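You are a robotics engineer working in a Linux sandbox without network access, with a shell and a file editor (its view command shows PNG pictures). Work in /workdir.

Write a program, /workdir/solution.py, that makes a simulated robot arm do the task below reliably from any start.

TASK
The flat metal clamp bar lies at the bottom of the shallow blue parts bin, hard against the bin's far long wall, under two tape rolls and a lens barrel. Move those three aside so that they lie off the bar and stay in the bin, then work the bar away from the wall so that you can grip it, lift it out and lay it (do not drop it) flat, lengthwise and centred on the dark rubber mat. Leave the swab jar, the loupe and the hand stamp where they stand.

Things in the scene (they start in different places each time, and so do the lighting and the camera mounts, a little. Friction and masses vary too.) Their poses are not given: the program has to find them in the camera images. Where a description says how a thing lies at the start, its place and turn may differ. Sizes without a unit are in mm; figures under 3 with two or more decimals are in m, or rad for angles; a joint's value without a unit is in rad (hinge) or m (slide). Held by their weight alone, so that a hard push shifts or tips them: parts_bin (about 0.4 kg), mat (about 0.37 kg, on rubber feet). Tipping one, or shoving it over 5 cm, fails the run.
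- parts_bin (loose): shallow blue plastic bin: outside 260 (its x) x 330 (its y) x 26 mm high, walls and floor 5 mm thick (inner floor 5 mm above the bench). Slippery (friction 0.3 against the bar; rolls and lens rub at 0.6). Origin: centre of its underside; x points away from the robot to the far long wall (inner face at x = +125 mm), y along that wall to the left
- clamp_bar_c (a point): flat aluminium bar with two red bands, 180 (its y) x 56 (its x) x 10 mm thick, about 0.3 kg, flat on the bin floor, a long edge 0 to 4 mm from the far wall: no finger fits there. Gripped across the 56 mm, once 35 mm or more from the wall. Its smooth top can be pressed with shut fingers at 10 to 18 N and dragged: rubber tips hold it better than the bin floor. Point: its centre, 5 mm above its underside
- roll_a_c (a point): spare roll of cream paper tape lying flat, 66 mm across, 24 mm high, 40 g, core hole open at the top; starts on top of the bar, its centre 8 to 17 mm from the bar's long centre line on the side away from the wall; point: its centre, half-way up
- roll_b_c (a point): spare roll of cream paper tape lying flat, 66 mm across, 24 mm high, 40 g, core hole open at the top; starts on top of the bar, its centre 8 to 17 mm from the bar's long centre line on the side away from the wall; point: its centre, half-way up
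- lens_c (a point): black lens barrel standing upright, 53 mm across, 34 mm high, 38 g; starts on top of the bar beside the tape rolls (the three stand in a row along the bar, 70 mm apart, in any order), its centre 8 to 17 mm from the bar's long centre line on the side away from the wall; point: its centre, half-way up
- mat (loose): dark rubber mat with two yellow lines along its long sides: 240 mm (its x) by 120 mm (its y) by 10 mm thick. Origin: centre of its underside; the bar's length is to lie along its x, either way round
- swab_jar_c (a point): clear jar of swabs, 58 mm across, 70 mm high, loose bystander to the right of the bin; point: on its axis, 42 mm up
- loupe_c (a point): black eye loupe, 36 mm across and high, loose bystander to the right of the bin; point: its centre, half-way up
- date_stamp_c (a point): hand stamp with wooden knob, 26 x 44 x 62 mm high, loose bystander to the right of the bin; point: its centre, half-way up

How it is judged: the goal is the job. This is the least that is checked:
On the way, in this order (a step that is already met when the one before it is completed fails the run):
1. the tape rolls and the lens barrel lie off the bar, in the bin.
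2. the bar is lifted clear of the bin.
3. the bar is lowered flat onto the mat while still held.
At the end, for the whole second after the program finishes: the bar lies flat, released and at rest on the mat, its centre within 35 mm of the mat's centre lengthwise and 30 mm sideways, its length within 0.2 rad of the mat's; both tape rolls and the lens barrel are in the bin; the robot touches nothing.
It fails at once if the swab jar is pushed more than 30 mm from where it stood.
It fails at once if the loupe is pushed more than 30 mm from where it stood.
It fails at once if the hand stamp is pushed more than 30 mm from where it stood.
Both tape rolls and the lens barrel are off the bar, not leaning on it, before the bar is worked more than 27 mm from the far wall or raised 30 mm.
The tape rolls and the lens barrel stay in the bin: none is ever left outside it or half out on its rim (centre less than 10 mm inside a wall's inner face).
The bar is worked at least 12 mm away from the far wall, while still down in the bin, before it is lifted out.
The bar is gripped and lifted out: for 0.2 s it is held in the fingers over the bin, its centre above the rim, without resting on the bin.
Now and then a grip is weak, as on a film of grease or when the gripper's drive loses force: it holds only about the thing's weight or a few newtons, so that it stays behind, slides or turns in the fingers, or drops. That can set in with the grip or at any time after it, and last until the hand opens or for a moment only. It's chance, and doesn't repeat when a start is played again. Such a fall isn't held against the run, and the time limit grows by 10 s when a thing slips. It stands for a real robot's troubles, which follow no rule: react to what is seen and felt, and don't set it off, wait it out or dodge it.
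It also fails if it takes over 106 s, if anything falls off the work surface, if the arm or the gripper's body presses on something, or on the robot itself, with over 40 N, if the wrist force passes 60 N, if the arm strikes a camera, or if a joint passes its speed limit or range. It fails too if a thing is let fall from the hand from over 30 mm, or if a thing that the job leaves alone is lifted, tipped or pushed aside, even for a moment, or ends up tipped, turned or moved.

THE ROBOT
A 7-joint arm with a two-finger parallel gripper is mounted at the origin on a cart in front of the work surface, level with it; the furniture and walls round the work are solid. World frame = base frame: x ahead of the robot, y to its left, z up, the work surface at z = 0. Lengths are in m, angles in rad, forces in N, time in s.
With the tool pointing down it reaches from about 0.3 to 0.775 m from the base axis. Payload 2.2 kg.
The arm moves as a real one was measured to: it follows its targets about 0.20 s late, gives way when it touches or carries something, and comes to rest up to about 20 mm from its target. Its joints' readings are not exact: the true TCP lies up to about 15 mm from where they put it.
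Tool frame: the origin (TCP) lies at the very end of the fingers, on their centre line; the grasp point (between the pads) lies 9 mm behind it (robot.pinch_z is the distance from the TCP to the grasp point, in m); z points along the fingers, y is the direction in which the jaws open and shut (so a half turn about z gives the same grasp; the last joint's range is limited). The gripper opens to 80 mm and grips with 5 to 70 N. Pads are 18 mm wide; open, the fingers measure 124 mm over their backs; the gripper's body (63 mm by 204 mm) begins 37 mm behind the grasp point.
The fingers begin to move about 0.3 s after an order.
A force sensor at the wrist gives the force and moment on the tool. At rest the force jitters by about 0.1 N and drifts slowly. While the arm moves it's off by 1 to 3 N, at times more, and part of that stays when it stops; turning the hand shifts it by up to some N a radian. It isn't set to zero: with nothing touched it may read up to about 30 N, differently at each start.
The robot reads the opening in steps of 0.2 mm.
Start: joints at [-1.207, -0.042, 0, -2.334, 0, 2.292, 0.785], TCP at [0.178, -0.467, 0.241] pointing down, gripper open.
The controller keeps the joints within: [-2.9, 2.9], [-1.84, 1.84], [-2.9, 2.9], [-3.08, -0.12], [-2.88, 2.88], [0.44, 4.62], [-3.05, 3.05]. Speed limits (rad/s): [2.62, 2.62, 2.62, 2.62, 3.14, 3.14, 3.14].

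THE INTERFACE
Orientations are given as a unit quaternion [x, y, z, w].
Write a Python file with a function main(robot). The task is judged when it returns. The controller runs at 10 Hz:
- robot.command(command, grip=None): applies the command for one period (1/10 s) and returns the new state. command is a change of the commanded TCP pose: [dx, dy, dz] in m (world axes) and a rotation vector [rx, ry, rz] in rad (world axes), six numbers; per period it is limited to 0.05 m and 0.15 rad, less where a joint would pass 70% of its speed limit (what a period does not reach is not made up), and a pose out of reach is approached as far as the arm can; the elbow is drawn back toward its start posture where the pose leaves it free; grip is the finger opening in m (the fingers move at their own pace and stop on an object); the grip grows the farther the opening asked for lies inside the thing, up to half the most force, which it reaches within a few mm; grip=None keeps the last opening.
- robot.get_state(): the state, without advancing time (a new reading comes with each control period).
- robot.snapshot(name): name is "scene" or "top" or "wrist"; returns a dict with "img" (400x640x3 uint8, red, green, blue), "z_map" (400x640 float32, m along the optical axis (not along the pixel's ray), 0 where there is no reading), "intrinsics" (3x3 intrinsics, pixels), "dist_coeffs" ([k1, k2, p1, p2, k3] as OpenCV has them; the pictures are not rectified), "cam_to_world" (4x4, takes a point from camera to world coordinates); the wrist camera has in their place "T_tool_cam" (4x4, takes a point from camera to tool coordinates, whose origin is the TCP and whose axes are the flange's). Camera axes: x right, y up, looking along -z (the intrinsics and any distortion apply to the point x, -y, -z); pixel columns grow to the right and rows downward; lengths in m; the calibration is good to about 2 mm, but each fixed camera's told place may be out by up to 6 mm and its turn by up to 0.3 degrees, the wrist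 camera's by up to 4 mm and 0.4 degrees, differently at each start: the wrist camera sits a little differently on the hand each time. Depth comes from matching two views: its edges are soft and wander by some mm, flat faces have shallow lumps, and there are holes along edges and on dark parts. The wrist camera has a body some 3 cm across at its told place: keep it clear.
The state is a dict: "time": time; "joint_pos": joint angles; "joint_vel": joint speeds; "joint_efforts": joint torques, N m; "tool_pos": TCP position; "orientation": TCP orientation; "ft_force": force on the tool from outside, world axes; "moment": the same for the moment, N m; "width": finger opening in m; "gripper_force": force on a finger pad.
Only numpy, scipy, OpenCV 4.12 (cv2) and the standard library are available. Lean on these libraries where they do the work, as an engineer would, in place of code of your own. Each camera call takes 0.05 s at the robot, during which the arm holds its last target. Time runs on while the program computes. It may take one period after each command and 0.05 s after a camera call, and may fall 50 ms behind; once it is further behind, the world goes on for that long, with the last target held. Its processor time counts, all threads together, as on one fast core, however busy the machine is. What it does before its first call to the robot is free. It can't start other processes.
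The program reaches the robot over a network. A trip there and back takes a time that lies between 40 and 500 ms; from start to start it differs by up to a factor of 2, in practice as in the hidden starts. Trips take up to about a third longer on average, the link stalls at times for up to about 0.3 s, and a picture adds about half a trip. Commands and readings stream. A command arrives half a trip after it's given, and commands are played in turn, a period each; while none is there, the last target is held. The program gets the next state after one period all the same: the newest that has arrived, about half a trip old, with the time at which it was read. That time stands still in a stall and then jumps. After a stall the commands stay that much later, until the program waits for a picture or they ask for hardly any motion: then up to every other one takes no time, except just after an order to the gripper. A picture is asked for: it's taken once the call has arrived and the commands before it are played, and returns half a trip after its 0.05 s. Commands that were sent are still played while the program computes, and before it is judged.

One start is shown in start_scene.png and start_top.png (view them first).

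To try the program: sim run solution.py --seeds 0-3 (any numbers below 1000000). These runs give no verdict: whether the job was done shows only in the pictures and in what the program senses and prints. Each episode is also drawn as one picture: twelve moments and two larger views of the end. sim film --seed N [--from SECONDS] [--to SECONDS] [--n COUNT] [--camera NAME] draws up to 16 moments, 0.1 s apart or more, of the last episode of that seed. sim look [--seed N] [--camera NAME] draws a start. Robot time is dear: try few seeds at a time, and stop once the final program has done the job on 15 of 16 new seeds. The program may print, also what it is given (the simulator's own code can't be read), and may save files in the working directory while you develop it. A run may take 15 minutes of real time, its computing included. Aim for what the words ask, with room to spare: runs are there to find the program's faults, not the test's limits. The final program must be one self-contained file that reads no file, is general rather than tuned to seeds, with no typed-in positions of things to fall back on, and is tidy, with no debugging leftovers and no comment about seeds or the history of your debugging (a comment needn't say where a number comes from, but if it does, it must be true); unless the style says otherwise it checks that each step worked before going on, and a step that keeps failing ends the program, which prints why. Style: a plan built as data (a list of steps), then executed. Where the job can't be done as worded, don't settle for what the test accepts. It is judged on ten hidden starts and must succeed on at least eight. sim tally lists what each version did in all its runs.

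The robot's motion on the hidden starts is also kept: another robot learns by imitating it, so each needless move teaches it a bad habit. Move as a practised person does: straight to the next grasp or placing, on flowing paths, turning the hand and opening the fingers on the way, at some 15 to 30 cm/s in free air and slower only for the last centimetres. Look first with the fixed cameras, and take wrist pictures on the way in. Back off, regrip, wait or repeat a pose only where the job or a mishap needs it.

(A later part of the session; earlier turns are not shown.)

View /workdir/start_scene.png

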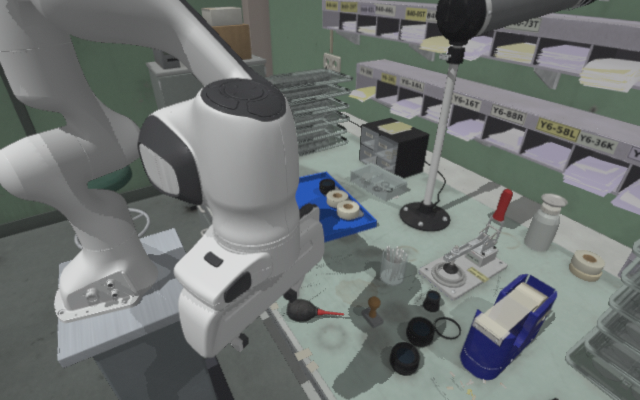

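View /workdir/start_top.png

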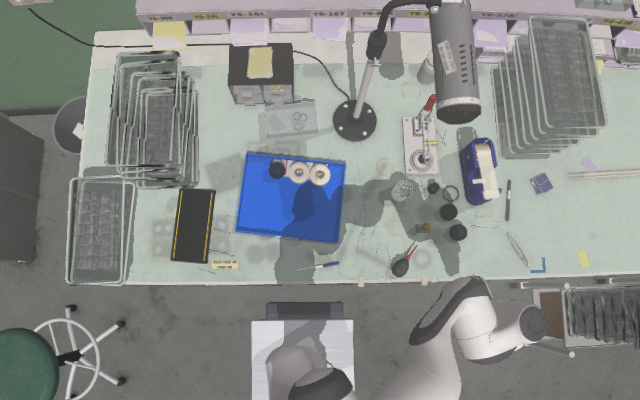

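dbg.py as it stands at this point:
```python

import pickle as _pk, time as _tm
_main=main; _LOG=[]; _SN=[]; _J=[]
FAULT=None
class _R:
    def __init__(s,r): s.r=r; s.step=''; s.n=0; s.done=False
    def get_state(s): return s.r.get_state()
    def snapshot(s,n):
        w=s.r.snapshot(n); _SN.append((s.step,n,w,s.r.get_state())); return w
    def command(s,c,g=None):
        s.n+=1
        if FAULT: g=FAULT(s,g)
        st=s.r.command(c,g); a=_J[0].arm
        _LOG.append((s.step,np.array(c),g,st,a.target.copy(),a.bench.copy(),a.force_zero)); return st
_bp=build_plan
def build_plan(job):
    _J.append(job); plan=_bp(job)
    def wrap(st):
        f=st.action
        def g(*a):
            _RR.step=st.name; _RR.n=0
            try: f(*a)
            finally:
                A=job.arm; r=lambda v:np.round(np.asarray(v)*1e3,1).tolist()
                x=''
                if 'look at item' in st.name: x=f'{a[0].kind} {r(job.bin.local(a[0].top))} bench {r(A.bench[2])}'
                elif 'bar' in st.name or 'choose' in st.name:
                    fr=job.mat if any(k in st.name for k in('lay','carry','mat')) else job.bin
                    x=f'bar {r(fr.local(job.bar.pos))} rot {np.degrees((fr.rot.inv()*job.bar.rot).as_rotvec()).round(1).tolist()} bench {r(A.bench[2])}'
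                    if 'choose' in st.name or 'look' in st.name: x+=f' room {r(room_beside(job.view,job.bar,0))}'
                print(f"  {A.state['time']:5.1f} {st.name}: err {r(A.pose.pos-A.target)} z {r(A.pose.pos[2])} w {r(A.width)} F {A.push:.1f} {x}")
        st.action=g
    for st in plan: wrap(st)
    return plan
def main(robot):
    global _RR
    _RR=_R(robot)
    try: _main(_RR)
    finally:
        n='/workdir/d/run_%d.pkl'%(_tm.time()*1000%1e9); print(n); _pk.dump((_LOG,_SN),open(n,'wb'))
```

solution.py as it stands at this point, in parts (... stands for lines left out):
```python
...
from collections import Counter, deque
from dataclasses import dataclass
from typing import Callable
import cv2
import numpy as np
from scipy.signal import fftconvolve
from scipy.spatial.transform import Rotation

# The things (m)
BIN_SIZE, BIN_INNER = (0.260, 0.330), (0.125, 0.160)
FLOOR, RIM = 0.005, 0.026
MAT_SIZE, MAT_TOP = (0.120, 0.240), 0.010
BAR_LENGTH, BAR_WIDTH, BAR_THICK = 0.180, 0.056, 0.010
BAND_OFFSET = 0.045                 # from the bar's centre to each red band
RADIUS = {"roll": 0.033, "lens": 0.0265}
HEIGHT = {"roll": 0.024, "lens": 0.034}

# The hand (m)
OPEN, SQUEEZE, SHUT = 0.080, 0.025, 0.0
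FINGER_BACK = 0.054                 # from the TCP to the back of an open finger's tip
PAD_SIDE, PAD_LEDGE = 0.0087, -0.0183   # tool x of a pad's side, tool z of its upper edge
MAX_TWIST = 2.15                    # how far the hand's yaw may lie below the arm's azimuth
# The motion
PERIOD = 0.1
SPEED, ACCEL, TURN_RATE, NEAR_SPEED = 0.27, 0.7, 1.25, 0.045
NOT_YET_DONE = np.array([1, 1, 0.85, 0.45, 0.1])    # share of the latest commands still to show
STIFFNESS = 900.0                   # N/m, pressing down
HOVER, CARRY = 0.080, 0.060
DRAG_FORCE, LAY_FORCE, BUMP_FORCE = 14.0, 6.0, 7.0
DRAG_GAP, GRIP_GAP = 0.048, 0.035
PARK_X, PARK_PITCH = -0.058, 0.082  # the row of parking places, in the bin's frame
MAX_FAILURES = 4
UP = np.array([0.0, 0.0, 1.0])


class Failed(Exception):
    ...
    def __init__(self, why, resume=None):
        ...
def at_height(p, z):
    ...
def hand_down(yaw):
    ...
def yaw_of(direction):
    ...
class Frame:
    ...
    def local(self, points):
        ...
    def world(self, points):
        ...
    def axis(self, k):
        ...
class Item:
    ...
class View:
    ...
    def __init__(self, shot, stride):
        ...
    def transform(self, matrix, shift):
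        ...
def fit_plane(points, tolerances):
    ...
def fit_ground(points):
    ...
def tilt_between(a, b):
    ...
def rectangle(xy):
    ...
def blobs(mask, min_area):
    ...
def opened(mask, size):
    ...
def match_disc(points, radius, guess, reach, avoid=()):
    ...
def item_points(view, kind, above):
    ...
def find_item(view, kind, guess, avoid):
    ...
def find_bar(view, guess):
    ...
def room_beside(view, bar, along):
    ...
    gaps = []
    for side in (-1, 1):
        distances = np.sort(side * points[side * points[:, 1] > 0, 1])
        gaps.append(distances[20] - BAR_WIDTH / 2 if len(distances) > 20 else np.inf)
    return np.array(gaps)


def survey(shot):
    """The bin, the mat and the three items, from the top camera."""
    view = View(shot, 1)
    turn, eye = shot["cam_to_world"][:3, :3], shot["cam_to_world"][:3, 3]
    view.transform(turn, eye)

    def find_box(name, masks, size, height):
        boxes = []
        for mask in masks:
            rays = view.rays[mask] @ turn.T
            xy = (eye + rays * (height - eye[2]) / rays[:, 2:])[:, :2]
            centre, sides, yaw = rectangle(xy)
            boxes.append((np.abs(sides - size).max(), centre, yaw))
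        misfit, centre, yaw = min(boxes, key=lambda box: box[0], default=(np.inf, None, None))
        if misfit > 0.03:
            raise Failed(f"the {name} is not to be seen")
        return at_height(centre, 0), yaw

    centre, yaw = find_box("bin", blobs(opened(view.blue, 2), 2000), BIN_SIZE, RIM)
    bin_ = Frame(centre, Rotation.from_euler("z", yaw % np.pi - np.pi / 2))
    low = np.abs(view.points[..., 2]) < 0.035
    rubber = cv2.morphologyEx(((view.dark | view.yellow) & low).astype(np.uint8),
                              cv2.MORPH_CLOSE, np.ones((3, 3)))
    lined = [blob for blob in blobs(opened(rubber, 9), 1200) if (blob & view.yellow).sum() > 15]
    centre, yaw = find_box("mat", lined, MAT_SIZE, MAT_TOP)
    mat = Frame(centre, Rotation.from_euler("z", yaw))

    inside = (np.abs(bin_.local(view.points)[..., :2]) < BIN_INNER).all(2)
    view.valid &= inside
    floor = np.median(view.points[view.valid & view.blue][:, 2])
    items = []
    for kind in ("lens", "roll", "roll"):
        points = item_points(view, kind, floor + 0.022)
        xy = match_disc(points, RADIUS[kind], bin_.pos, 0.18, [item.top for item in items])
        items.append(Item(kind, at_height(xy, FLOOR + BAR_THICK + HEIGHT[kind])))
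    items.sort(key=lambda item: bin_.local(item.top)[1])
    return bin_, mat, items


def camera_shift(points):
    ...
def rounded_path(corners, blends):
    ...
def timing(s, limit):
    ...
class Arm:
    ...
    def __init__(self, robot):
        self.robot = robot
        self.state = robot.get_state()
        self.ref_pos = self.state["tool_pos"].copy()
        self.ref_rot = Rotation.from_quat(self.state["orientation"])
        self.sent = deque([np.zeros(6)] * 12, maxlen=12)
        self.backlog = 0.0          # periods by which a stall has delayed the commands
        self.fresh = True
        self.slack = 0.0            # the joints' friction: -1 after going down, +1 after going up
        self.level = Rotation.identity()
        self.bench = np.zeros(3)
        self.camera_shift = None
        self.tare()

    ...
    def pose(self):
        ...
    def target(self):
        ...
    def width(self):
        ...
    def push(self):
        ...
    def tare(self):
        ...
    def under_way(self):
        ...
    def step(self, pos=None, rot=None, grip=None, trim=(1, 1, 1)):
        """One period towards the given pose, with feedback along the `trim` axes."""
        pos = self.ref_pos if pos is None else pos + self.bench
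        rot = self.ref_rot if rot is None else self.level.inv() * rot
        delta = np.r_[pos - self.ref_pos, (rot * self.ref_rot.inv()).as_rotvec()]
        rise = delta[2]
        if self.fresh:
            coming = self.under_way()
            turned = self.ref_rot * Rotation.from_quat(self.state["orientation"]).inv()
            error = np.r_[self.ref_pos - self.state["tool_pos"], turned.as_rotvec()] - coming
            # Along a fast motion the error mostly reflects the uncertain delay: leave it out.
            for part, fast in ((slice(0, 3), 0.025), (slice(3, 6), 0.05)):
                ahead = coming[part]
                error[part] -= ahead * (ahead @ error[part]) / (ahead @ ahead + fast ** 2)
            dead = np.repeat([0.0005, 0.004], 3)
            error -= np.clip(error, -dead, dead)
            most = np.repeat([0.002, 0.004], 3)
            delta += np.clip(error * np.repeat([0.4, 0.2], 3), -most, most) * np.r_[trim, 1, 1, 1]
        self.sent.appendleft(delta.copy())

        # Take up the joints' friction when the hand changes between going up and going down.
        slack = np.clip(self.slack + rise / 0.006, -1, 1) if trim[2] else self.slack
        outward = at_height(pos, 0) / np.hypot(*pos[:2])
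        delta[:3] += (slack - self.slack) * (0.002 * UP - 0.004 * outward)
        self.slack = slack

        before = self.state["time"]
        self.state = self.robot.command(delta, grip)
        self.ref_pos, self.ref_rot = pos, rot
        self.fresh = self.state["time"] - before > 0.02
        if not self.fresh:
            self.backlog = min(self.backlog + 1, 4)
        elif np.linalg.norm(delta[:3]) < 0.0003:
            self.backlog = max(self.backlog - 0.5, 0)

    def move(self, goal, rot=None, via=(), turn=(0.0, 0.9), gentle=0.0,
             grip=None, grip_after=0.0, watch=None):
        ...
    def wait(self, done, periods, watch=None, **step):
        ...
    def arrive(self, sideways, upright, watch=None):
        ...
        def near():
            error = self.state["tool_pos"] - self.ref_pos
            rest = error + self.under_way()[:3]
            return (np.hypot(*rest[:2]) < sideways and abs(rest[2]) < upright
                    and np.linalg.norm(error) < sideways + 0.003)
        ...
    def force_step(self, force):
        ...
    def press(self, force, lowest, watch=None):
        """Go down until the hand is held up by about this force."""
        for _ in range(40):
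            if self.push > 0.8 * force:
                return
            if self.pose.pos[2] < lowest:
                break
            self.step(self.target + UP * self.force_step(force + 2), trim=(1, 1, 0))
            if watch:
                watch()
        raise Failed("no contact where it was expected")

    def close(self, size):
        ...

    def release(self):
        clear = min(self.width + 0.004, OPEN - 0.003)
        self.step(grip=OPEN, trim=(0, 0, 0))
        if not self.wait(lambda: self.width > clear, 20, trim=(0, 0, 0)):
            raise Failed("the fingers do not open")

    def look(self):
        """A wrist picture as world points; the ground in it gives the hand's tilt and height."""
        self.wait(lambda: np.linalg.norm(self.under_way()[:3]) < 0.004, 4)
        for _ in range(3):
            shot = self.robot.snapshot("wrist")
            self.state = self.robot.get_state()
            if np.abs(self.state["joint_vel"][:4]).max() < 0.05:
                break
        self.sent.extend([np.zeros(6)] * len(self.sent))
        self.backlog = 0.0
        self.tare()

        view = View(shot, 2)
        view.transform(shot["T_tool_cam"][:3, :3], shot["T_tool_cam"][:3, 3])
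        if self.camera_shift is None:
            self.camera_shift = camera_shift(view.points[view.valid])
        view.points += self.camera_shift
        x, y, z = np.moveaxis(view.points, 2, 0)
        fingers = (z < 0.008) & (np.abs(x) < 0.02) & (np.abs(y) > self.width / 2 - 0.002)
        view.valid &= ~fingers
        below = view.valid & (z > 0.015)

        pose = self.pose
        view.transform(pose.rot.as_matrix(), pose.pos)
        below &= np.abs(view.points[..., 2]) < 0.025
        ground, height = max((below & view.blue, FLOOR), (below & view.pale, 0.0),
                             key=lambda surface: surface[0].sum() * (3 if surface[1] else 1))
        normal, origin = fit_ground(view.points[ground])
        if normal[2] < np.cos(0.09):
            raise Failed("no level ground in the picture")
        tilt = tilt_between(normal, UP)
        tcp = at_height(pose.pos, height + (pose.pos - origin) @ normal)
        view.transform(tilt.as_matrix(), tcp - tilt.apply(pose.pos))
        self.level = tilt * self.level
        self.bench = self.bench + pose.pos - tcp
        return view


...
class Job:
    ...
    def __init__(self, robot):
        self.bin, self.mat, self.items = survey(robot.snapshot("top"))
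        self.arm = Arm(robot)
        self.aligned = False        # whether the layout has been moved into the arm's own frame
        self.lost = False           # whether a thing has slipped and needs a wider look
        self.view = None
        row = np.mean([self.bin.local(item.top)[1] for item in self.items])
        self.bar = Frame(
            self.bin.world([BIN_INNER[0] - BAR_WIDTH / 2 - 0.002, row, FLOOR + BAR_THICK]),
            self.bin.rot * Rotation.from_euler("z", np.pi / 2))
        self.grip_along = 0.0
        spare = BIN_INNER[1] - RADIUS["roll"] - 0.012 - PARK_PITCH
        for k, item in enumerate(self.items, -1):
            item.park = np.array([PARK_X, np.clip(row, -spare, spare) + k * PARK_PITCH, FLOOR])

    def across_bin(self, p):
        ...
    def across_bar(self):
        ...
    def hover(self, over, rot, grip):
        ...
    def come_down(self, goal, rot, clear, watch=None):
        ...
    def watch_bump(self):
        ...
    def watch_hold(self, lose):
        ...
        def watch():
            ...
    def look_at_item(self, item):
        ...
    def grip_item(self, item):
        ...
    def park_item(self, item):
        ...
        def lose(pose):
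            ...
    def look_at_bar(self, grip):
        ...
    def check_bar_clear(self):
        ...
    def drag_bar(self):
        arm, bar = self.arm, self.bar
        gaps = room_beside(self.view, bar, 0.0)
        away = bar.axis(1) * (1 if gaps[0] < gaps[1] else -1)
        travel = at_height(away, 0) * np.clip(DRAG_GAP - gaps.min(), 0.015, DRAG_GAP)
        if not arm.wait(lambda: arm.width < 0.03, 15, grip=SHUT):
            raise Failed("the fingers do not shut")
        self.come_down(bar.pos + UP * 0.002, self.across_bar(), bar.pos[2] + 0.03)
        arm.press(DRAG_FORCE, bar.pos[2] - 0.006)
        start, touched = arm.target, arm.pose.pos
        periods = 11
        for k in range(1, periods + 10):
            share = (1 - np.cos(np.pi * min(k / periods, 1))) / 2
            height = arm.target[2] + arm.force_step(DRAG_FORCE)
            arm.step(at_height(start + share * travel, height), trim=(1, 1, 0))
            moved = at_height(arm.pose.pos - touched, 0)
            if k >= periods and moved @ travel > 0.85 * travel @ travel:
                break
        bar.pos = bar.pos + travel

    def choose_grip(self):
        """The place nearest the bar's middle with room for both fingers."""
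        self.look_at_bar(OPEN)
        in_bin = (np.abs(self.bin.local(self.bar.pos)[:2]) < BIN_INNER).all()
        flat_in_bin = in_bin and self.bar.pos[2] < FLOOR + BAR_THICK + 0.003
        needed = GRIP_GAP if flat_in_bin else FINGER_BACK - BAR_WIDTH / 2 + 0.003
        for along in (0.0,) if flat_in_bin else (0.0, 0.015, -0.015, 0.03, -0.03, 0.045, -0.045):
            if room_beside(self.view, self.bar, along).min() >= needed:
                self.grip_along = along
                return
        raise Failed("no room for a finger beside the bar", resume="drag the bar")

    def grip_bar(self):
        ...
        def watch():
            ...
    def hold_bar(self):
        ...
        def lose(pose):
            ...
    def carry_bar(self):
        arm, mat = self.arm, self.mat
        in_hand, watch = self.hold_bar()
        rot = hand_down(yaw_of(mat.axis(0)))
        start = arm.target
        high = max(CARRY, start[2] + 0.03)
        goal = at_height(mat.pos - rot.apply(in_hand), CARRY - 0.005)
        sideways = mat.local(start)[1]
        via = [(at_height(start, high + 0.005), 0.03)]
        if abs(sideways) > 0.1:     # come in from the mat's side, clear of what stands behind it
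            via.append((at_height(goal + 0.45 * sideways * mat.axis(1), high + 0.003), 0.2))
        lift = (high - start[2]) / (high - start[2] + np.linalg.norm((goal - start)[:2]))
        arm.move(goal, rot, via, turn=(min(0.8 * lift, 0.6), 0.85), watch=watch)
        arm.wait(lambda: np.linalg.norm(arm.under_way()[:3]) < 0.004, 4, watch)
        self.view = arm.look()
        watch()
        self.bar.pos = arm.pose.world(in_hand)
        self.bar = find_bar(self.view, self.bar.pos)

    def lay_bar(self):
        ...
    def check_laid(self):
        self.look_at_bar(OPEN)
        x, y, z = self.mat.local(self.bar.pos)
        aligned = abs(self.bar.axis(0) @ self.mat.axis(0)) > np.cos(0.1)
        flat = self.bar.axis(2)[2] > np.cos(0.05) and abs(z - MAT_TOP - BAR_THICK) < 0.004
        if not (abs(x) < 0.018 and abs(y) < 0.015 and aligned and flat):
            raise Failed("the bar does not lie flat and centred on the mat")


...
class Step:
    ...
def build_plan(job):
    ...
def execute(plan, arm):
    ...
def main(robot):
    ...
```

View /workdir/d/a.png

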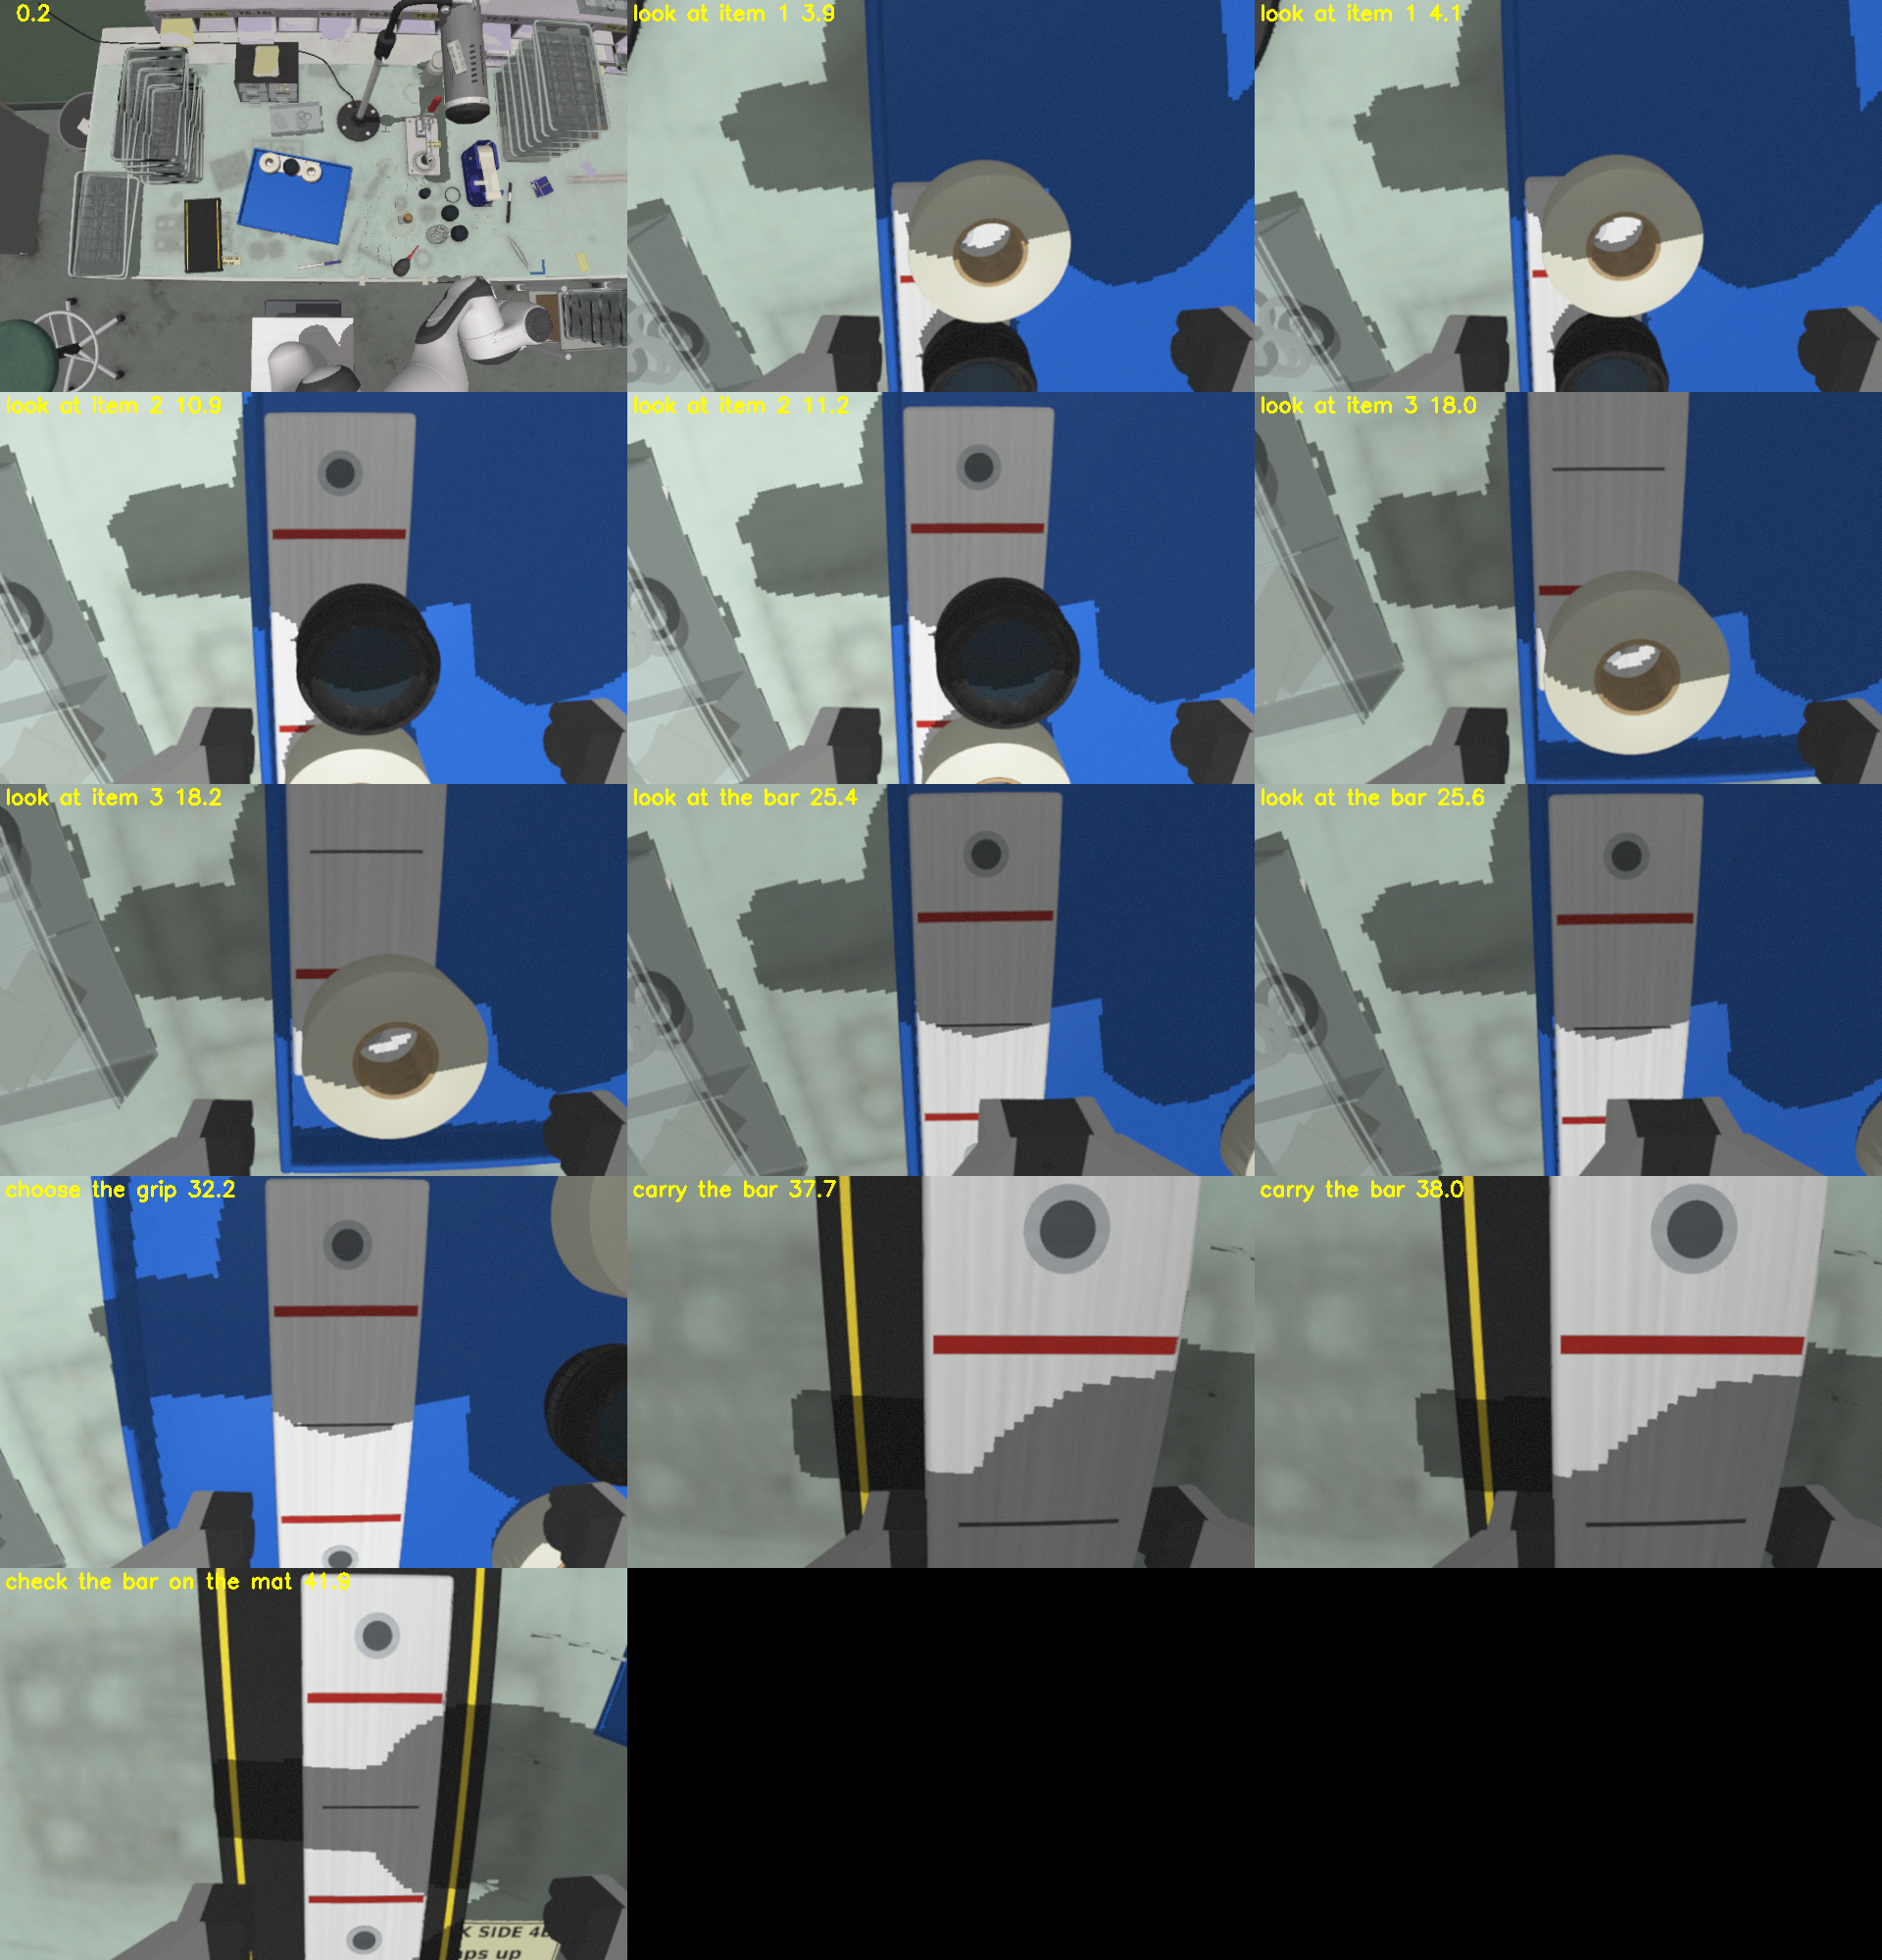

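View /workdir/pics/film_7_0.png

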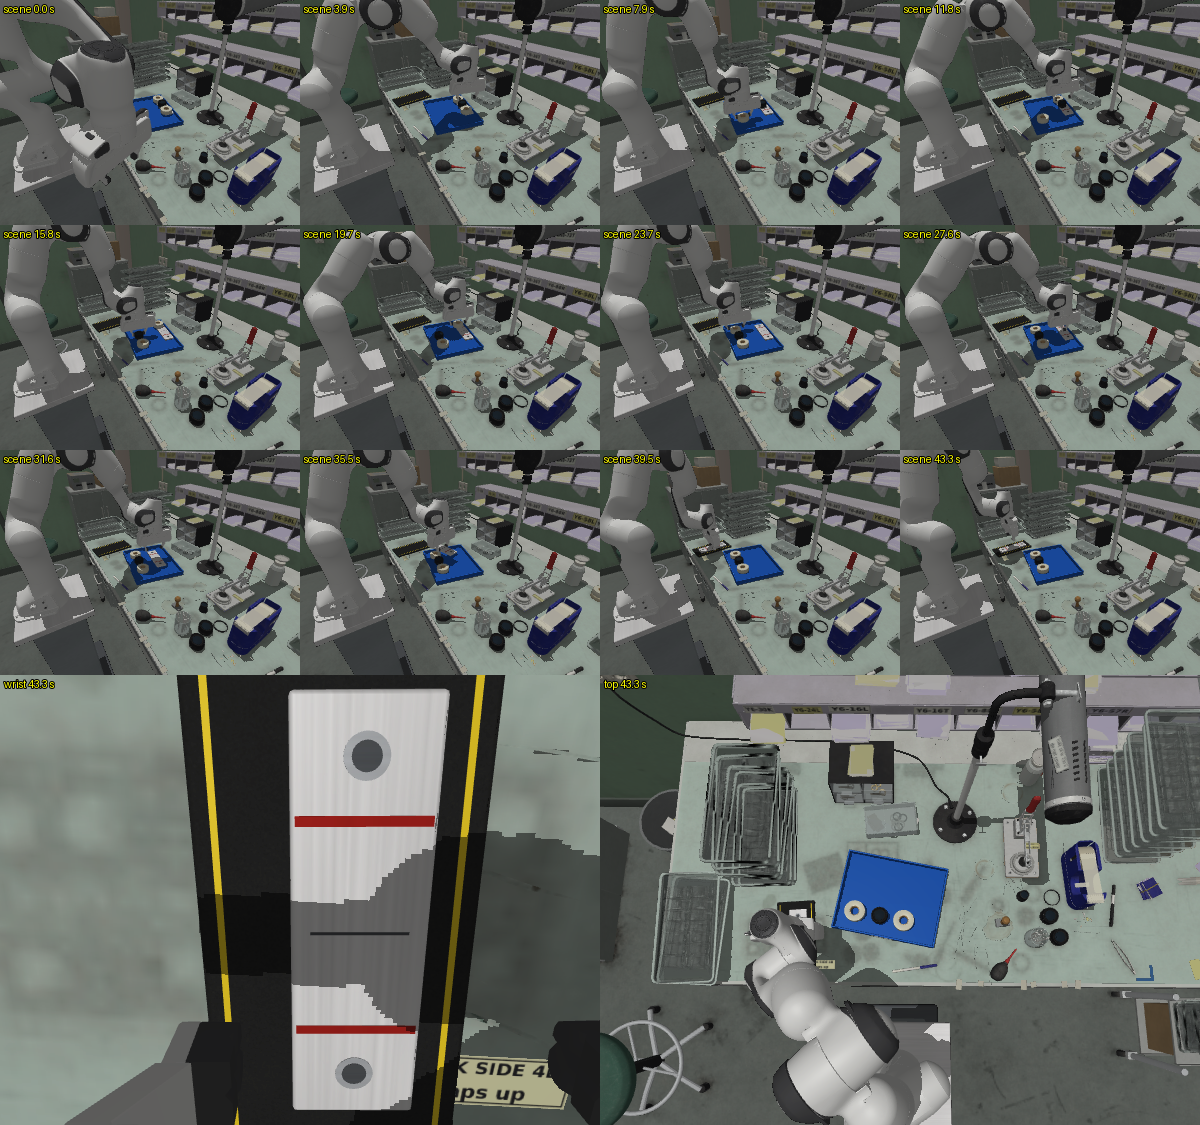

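```bash
cd /workdir; python - <<'E'
s=open('solution.py').read()
def rep(a,b):
    global s
    assert s.count(a)==1,a
    s=s.replace(a,b)
def between(a,b,new):
    global s
    i=s.index(a);j=s.index(b,i);s=s[:i]+new+s[j:]
rep("deque([np.zeros(6)] * 12, maxlen=12)","deque([np.zeros(3)] * 12, maxlen=12)")
between("        delta = np.r_[pos - self.ref_pos","        before = self.state[\"time\"]",'''        delta = pos - self.ref_pos
        slack = np.clip(self.slack + delta[2] / 0.006, -1, 1) if trim[2] else self.slack
        if self.fresh:
            # At speed the error mostly reflects the uncertain delay, so the feedback fades out.
            coming = self.under_way()
            error = self.ref_pos - self.state["tool_pos"] - coming
            error -= coming * (coming @ error) / (coming @ coming + 0.015 ** 2)
            error -= np.clip(error, -0.0005, 0.0005)
            fade = 1 / (1 + (coming @ coming / 0.03 ** 2) ** 2)
            delta += np.clip(0.4 * error, -0.0025, 0.0025) * fade * trim
        self.sent.appendleft(delta)

        # Take up the joints' friction when the hand changes between going up and going down.
        outward = at_height(pos, 0) / np.hypot(*pos[:2])
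        delta = delta + (slack - self.slack) * (0.002 * UP - 0.004 * outward)
        self.slack = slack

''')
rep("self.robot.command(delta, grip)","self.robot.command(np.r_[delta, (rot * self.ref_rot.inv()).as_rotvec()], grip)")
rep("np.linalg.norm(delta[:3]) < 0.0003","np.linalg.norm(delta) < 0.0003")
rep("rest = error + self.under_way()[:3]","rest = error + self.under_way()")
between("    def look(self):","        view = View(shot, 2)",'''    def look(self, watch=None):
        """A wrist picture as world points; the ground in it gives the hand's tilt and height."""
        self.wait(lambda: np.abs(self.state["joint_vel"][:4]).max() < 0.13
                  and np.linalg.norm(self.under_way()) < 0.008, 8, watch)
        for _ in range(3):
            before = self.pose
            shot = self.robot.snapshot("wrist")
            self.state = self.robot.get_state()
            pose = self.pose
            if np.linalg.norm(pose.pos - before.pos) < 0.010:
                break
        pose.pos = 0.25 * before.pos + 0.75 * pose.pos      # the picture lies between the readings
        self.sent.extend([np.zeros(3)] * len(self.sent))
        self.backlog = 0.0
        self.tare()
        if watch:
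            watch()

''')
rep("""        pose = self.pose
        view.transform(pose.rot""","""        view.transform(pose.rot""")
rep("""        arm.wait(lambda: np.linalg.norm(arm.under_way()[:3]) < 0.004, 4, watch)
        self.view = arm.look()
        watch()
        self.bar.pos = arm.pose.world(in_hand)
        self.bar = find_bar(self.view, self.bar.pos)
""","""        self.view = arm.look(watch)
        self.bar.pos = arm.pose.world(in_hand)
        self.bar = find_bar(self.view, self.bar.pos)
        self.mat = refine_mat(self.view, mat)
""")
rep("clear = min(self.width + 0.004, OPEN - 0.003)","clear = min(self.width + 0.0015, OPEN - 0.003)")
between("        start, touched = arm.target","        bar.pos = bar.pos + travel",'''        touched, distance = arm.pose.pos, np.linalg.norm(travel)
        for pulled in np.diff(np.r_[0, timing(np.linspace(0, distance + 0.04, 50), np.full(50, DRAG_SPEED))]):
            arm.step(arm.target + pulled * travel / distance + UP * arm.force_step(DRAG_FORCE),
                     trim=(0, 0, 0))
            if (arm.pose.pos + arm.under_way() - touched) @ travel / distance > distance:
                break
''')
rep("DRAG_GAP, GRIP_GAP = 0.048, 0.035","DRAG_GAP, GRIP_GAP, DRAG_SPEED = 0.048, 0.035, 0.06")
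rep("def survey(shot):",'''def refine_mat(view, mat):
    """The mat's frame, corrected by a yellow line and, where it is in sight, by its near end."""
    points = mat.local(view.points)
    x, y, z = np.moveaxis(points, 2, 0)
    close = view.valid & (np.abs(x) < MAT_SIZE[1] / 2 + 0.04) & (np.abs(y) < MAT_SIZE[0] / 2 + 0.03)
    on_top = close & (np.abs(z - MAT_TOP) < 0.005)
    side = max((1, -1), key=lambda side: (on_top & view.yellow & (side * y > 0)).sum())
    line = points[on_top & view.yellow & (side * y > 0)]
    if len(line) < 60 or np.ptp(line[:, 0]) < 0.05:
        return mat
    slope, offset = np.polyfit(line[:, 0], line[:, 1], 1)
    end = np.percentile(x[on_top & view.dark], 0.2) if (on_top & view.dark).any() else -np.inf
    beyond = close & view.pale & (z < 0.005) & (x < end) & (np.abs(y) < 0.03)
    along = end + MAT_SIZE[1] / 2 if beyond.sum() > 100 else 0.0
    return Frame(mat.world([along, offset - side * LINE_OFFSET, 0]),
                 mat.rot * Rotation.from_euler("z", np.arctan(slope)))


def survey(shot):''')
rep("BAR_LENGTH, BAR_WIDTH,","LINE_OFFSET = 0.050                 # from the mat's centre to each yellow line\nBAR_LENGTH, BAR_WIDTH,")
rep("""        self.look_at_bar(OPEN)
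        x, y, z""","""        self.wide_look = True
        self.look_at_bar(OPEN)
        self.mat = refine_mat(self.view, self.mat)
        x, y, z""")
s=s.replace("self.lost = False           # whether a thing has slipped and needs a wider look","self.wide_look = False      # whether the next look is taken from higher up").replace("self.lost","self.wide_look")
rep("(0.06 if self.wide_look else 0)","(0.08 if self.wide_look else 0)")
rep("self.force_step(force + 2)","self.force_step(1.1 * force)")
open('solution.py','w').write(s)
d=open('dbg.py').read()
d=d.replace("""                print(f"  {A""","""                if 'grip ' in st.name or 'lay' in st.name: x+=f' rerr {np.degrees((Rotation.from_quat(A.state["orientation"])*A.ref_rot.inv()).as_rotvec()).round(1).tolist()} q7 {A.state["joint_pos"][6]:.2f}'
                if 'carry' in st.name or 'on the mat' in st.name:
                    q=job.mat.local(job.view.points[job.view.valid&job.view.yellow]);q=q[abs(q[:,1])<.07]
                    x+=f' mat {r(job.mat.pos[:2])} was {r(m0[:2])} lines {[r(np.median(q[q[:,1]*k>0,1])) for k in (1,-1) if (q[:,1]*k>0).any()]}'
                print(f"  {A""").replace("_RR.n=0\n","_RR.n=0; m0=job.mat.pos\n")
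open('dbg.py','w').write(d)
E
cat solution.py dbg.py > dev.py; sim run dev.py --seeds 1-3
```

```text
seed 1: ran (45.33 s, 0.28 s of it while the program computed)
  peaks (forces smoothed over 0.04 s; joint_speed as a share of its limit): {'wrist_N': 17.46, 'joint_speed': 0.32}
  printed:
        3.8 look at item 1: err [-0.6, -6.6, -1.3] z 109.2 w 79.9 F 0.0 lens [90.1, -65.7, 47.9] bench 8.6
        5.7 grip item 1: err [2.4, -0.6, 1.9] z 35.9 w 50.3 F 1.1  rerr [-0.5, 1.2, -0.3] q7 2.28
        8.0 park item 1: err [1.3, -0.7, 2.2] z 28.1 w 54.3 F 0.4 
       10.0 look at item 2: err [-5.1, -1.9, -0.3] z 80.2 w 79.9 F 0.0 roll [90.6, 4.6, 39.0] bench 8.2
       11.8 grip item 2: err [3.3, -0.1, -1.2] z 28.8 w 64.5 F 0.4  rerr [-0.5, 1.1, 0.5] q7 2.32
       14.4 park item 2: err [1.6, 0.8, 2.7] z 20.4 w 67.6 F 0.6 
       16.3 look at item 3: err [-5.7, -4.6, -2.0] z 77.8 w 79.9 F 0.0 roll [91.0, 77.2, 39.1] bench 8.4
       18.1 grip item 3: err [3.1, 1.5, -1.0] z 29.0 w 64.5 F -0.1  rerr [-0.6, 1.1, 0.7] q7 2.43
       20.7 park item 3: err [0.6, 0.1, 1.4] z 19.3 w 67.3 F 0.2 
       22.7 look at the bar: err [-5.9, -0.4, -1.2] z 78.6 w 0.5 F 0.0 bar [99.6, 6.7, 14.8] rot [-0.1, 0.1, -89.3] bench 8.6 room [94.5, 2.6]
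       22.7 check that the bar is clear: err [-5.9, -0.4, -1.2] z 78.6 w 0.5 F 0.0 bar [99.6, 6.7, 14.8] rot [-0.1, 0.1, -89.3] bench 8.6
       26.1 drag the bar: err [49.5, 7.3, 16.0] z 13.1 w 0.5 F 13.6 bar [54.2, 6.2, 14.8] rot [-0.1, 0.1, -89.3] bench 8.6
       27.6 choose the grip: err [-14.1, -1.1, -5.5] z 74.9 w 79.9 F 0.0 bar [39.5, 5.7, 14.9] rot [-0.1, 0.0, -89.3] bench 8.2 room [34.6, 62.0]
    27.6 s, choose the grip: no room for a finger beside the bar
       31.0 drag the bar: err [-15.3, -3.1, 14.1] z 13.0 w 0.5 F 15.5 bar [54.5, 5.8, 14.9] rot [-0.1, 0.0, -89.3] bench 8.2
       32.5 choose the grip: err [1.9, 0.4, -9.3] z 70.3 w 79.5 F 0.0 bar [50.6, 5.4, 15.0] rot [-0.1, 0.0, -89.2] bench 8.6 room [2.7, 16.4]
    32.5 s, choose the grip: no room for a finger beside the bar
       36.5 drag the bar: err [-20.1, -4.4, 23.9] z 13.1 w 0.5 F 12.8 bar [95.8, 6.0, 15.0] rot [-0.1, 0.0, -89.2] bench 8.6
       38.0 choose the grip: err [2.1, 0.3, -8.0] z 72.5 w 77.1 F 0.0 bar [95.6, 3.6, 14.9] rot [-0.1, 0.1, -89.5] bench 8.2 room [1.0, 5.6]
    38.0 s, choose the grip: no room for a finger beside the bar
       42.2 drag the bar: err [-25.9, -5.4, 24.3] z 14.1 w 0.5 F 13.7 bar [142.6, 4.0, 14.9] rot [-0.1, 0.1, -89.5] bench 8.2
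       43.9 choose the grip: err [2.3, 0.1, -4.6] z 74.3 w 79.9 F 0.0 bar [146.7, -0.4, 14.9] rot [-0.0, 0.0, -89.9] bench 9.4 room [inf, 0.5]
    43.9 s, choose the grip: no room for a finger beside the bar
    Giving up: 'choose the grip' failed 4 times.
    /workdir/d/run_219591620.pkl
seed 2: ran (55.92 s, 0.15 s of it while the program computed)
  peaks (forces smoothed over 0.04 s; joint_speed as a share of its limit): {'wrist_N': 17.86, 'joint_speed': 0.35}
  printed:
        3.9 look at item 1: err [-0.2, -6.4, -1.2] z 100.1 w 79.9 F 0.0 roll [85.2, -50.1, 39.3] bench 8.7
        5.9 grip item 1: err [0.1, -0.4, 1.0] z 31.0 w 64.3 F -0.1  rerr [-0.4, 1.3, 0.0] q7 2.49
        8.4 park item 1: err [-0.7, 0.3, -0.3] z 19.5 w 72.0 F 0.2 
       10.7 look at item 2: err [-2.2, -0.2, -1.5] z 78.2 w 79.9 F 0.0 roll [86.3, 21.3, 39.2] bench 9.1
       12.5 grip item 2: err [3.7, 0.5, -2.1] z 27.9 w 64.1 F -0.5  rerr [-0.6, 1.2, -0.0] q7 2.54
       15.0 park item 2: err [0.5, -0.7, 2.0] z 18.7 w 72.5 F -0.2 
       17.3 look at item 3: err [-1.4, -1.8, -0.7] z 88.4 w 79.9 F 0.0 lens [90.8, 91.1, 48.4] bench 9.0
       19.3 grip item 3: err [3.1, 0.3, -0.9] z 33.5 w 50.3 F -0.2  rerr [-0.8, 1.2, 0.8] q7 2.62
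       21.5 park item 3: err [1.5, 0.9, 0.5] z 23.7 w 58.0 F 0.4 
       23.6 look at the bar: err [-3.3, -0.6, 0.9] z 81.3 w 0.5 F 0.0 bar [99.7, 21.6, 14.8] rot [0.1, 0.1, 90.5] bench 8.6 room [2.5, 96.7]
       23.6 check that the bar is clear: err [-3.3, -0.6, 0.9] z 81.3 w 0.5 F 0.0 bar [99.7, 21.6, 14.8] rot [0.1, 0.1, 90.5] bench 8.6
       27.4 drag the bar: err [57.2, -6.6, 19.5] z 13.7 w 0.5 F 13.8 bar [54.2, 21.2, 14.8] rot [0.1, 0.1, 90.5] bench 8.6
       29.0 choose the grip: err [-12.9, 4.2, -0.9] z 78.9 w 79.9 F 0.0 bar [31.5, 19.6, 15.0] rot [0.0, 0.1, 91.6] bench 8.8 room [69.9, 28.3]
    29.0 s, choose the grip: no room for a finger beside the bar
       32.7 drag the bar: err [-15.4, 1.4, 11.8] z 13.1 w 0.5 F 13.1 bar [51.2, 20.1, 15.0] rot [0.0, 0.1, 91.6] bench 8.8
       34.4 choose the grip: err [0.6, 1.1, -7.2] z 72.6 w 79.7 F 0.0 bar [38.7, 20.9, 15.0] rot [0.1, 0.1, 91.6] bench 9.0 room [22.5, 36.5]
    34.4 s, choose the grip: no room for a finger beside the bar
       38.4 drag the bar: err [26.4, -4.6, 24.2] z 12.8 w 0.5 F 16.6 bar [13.3, 20.2, 15.0] rot [0.1, 0.1, 91.6] bench 9.0
       40.0 choose the grip: err [-3.2, 0.2, -8.0] z 73.1 w 79.7 F 0.0 bar [33.4, 22.1, 15.0] rot [0.0, -0.0, 91.7] bench 7.9 room [66.6, 30.7]
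    40.0 s, choose the grip: no room for a finger beside the bar
       43.8 drag the bar: err [-17.8, 4.1, 23.2] z 14.1 w 0.5 F 12.6 bar [50.7, 22.7, 15.0] rot [0.0, -0.0, 91.7] bench 7.9
       45.6 choose the grip: err [1.0, -0.4, -3.2] z 75.4 w 79.9 F 0.0 bar [51.9, 22.8, 15.0] rot [0.1, 0.0, 91.5] bench 9.3 room [47.8, 50.3]
       47.7 grip the bar: err [1.8, -0.5, 2.0] z 8.0 w 55.5 F -0.2 bar [51.9, 22.8, 15.0] rot [0.1, 0.0, 91.5] bench 9.3 rerr [-0.4, 1.0, -0.5] q7 2.51
       50.6 carry the bar: err [4.4, -6.5, -5.1] z 49.9 w 55.5 F 0.0 bar [2.6, -10.3, 56.0] rot [-0.4, 0.6, 0.5] bench 9.3 mat [444.1, 337.2] was [443.4, 331.0] lines [50.0]
       52.8 lay the bar: err [1.5, 1.4, 4.9] z 13.0 w 62.4 F 3.8 bar [0.0, 0.0, 20.0] rot [0.0, 0.0, 0.0] bench 9.3 rerr [-1.2, 0.6, -0.4] q7 1.71
       54.5 check the bar on the mat: err [-0.2, -1.4, -2.8] z 157.5 w 79.9 F 0.0 bar [2.0, 0.4, 18.5] rot [0.0, -0.0, -0.9] bench 9.0 mat [443.9, 335.6] was [444.1, 337.2] lines [50.0, -50.1]
    The bar lies on the mat after 54.5 s.
    /workdir/d/run_219638275.pkl
seed 3: ran (46.69 s, 0.44 s of it while the program computed)
  peaks (forces smoothed over 0.04 s; joint_speed as a share of its limit): {'wrist_N': 17.87, 'joint_speed': 0.32}
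  printed:
        3.9 look at item 1: err [1.6, -5.3, -1.4] z 100.5 w 79.9 F 0.0 roll [88.8, -70.9, 39.2] bench 8.1
        5.7 grip item 1: err [1.3, -0.9, 0.5] z 30.5 w 64.5 F 0.3  rerr [-0.2, 1.2, 0.4] q7 2.14
        8.1 park item 1: err [0.5, 0.7, 1.7] z 21.0 w 70.6 F 0.0 
       10.2 look at item 2: err [-3.2, -0.0, -0.7] z 78.8 w 79.9 F 0.0 roll [87.1, 1.4, 39.1] bench 8.6
       12.2 grip item 2: err [3.1, -0.6, -2.6] z 27.4 w 64.3 F -0.2  rerr [-0.2, 1.3, 0.7] q7 2.20
       14.9 park item 2: err [0.5, 0.9, 1.3] z 17.7 w 71.3 F 0.8 
       17.2 look at item 3: err [-1.3, -1.0, -2.1] z 86.8 w 79.9 F 0.0 lens [86.7, 72.1, 48.3] bench 8.7
       19.2 grip item 3: err [3.3, -0.1, -2.7] z 31.5 w 50.6 F 0.0  rerr [-0.3, 1.3, 0.8] q7 2.31
       21.8 park item 3: err [0.6, 0.1, 1.8] z 23.1 w 57.6 F -0.2 
       23.9 look at the bar: err [-2.8, 0.6, -1.7] z 78.2 w 0.5 F 0.0 bar [100.7, 2.0, 14.8] rot [-0.1, 0.1, -89.5] bench 8.8 room [96.8, 4.0]
       23.9 check that the bar is clear: err [-2.8, 0.6, -1.7] z 78.2 w 0.5 F 0.0 bar [100.7, 2.0, 14.8] rot [-0.1, 0.1, -89.5] bench 8.8
       27.3 drag the bar: err [54.2, 1.5, 16.2] z 13.0 w 0.5 F 13.9 bar [56.7, 1.7, 14.8] rot [-0.1, 0.1, -89.5] bench 8.8
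       28.8 choose the grip: err [-14.4, 0.9, -6.5] z 74.0 w 79.9 F 0.0 bar [35.0, 4.0, 15.0] rot [-0.0, 0.1, -90.8] bench 8.4 room [31.3, 68.8]
    28.8 s, choose the grip: no room for a finger beside the bar
       32.1 drag the bar: err [-14.9, 0.9, 12.7] z 12.9 w 0.5 F 14.1 bar [51.7, 3.7, 15.0] rot [-0.0, 0.1, -90.8] bench 8.4
       33.6 choose the grip: err [1.5, -1.3, -8.7] z 71.1 w 79.5 F 0.0 bar [43.2, 1.8, 15.0] rot [-0.1, 0.1, -90.9] bench 8.7 room [-0.9, 20.3]
    33.6 s, choose the grip: no room for a finger beside the bar
       37.2 drag the bar: err [-23.8, -5.0, 23.2] z 13.1 w 0.5 F 12.1 bar [91.2, 1.1, 15.0] rot [-0.1, 0.1, -90.9] bench 8.7
       38.9 choose the grip: err [0.5, 2.0, -2.6] z 77.2 w 79.7 F 0.0 bar [97.4, -4.8, 14.9] rot [-0.1, 0.1, -91.1] bench 8.9 room [13.8, 5.5]
    38.9 s, choose the grip: no room for a finger beside the bar
       43.7 drag the bar: err [53.9, -1.7, 21.6] z 12.9 w 0.5 F 15.0 bar [54.9, -4.0, 14.9] rot [-0.1, 0.1, -91.1] bench 8.9
       45.2 choose the grip: err [-14.5, -1.4, 1.1] z 82.1 w 79.9 F 0.0 bar [31.7, -5.3, 15.0] rot [0.1, 0.1, 87.4] bench 7.9 room [71.3, 28.9]
    45.2 s, choose the grip: no room for a finger beside the bar
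    Giving up: 'choose the grip' failed 4 times.
    /workdir/d/run_219594447.pkl
seed 1 drawn, picture: /workdir/pics/film_10_1.png
seed 2 drawn, picture: /workdir/pics/film_10_2.png
seed 3 drawn, picture: /workdir/pics/film_10_3.png
3 run
```

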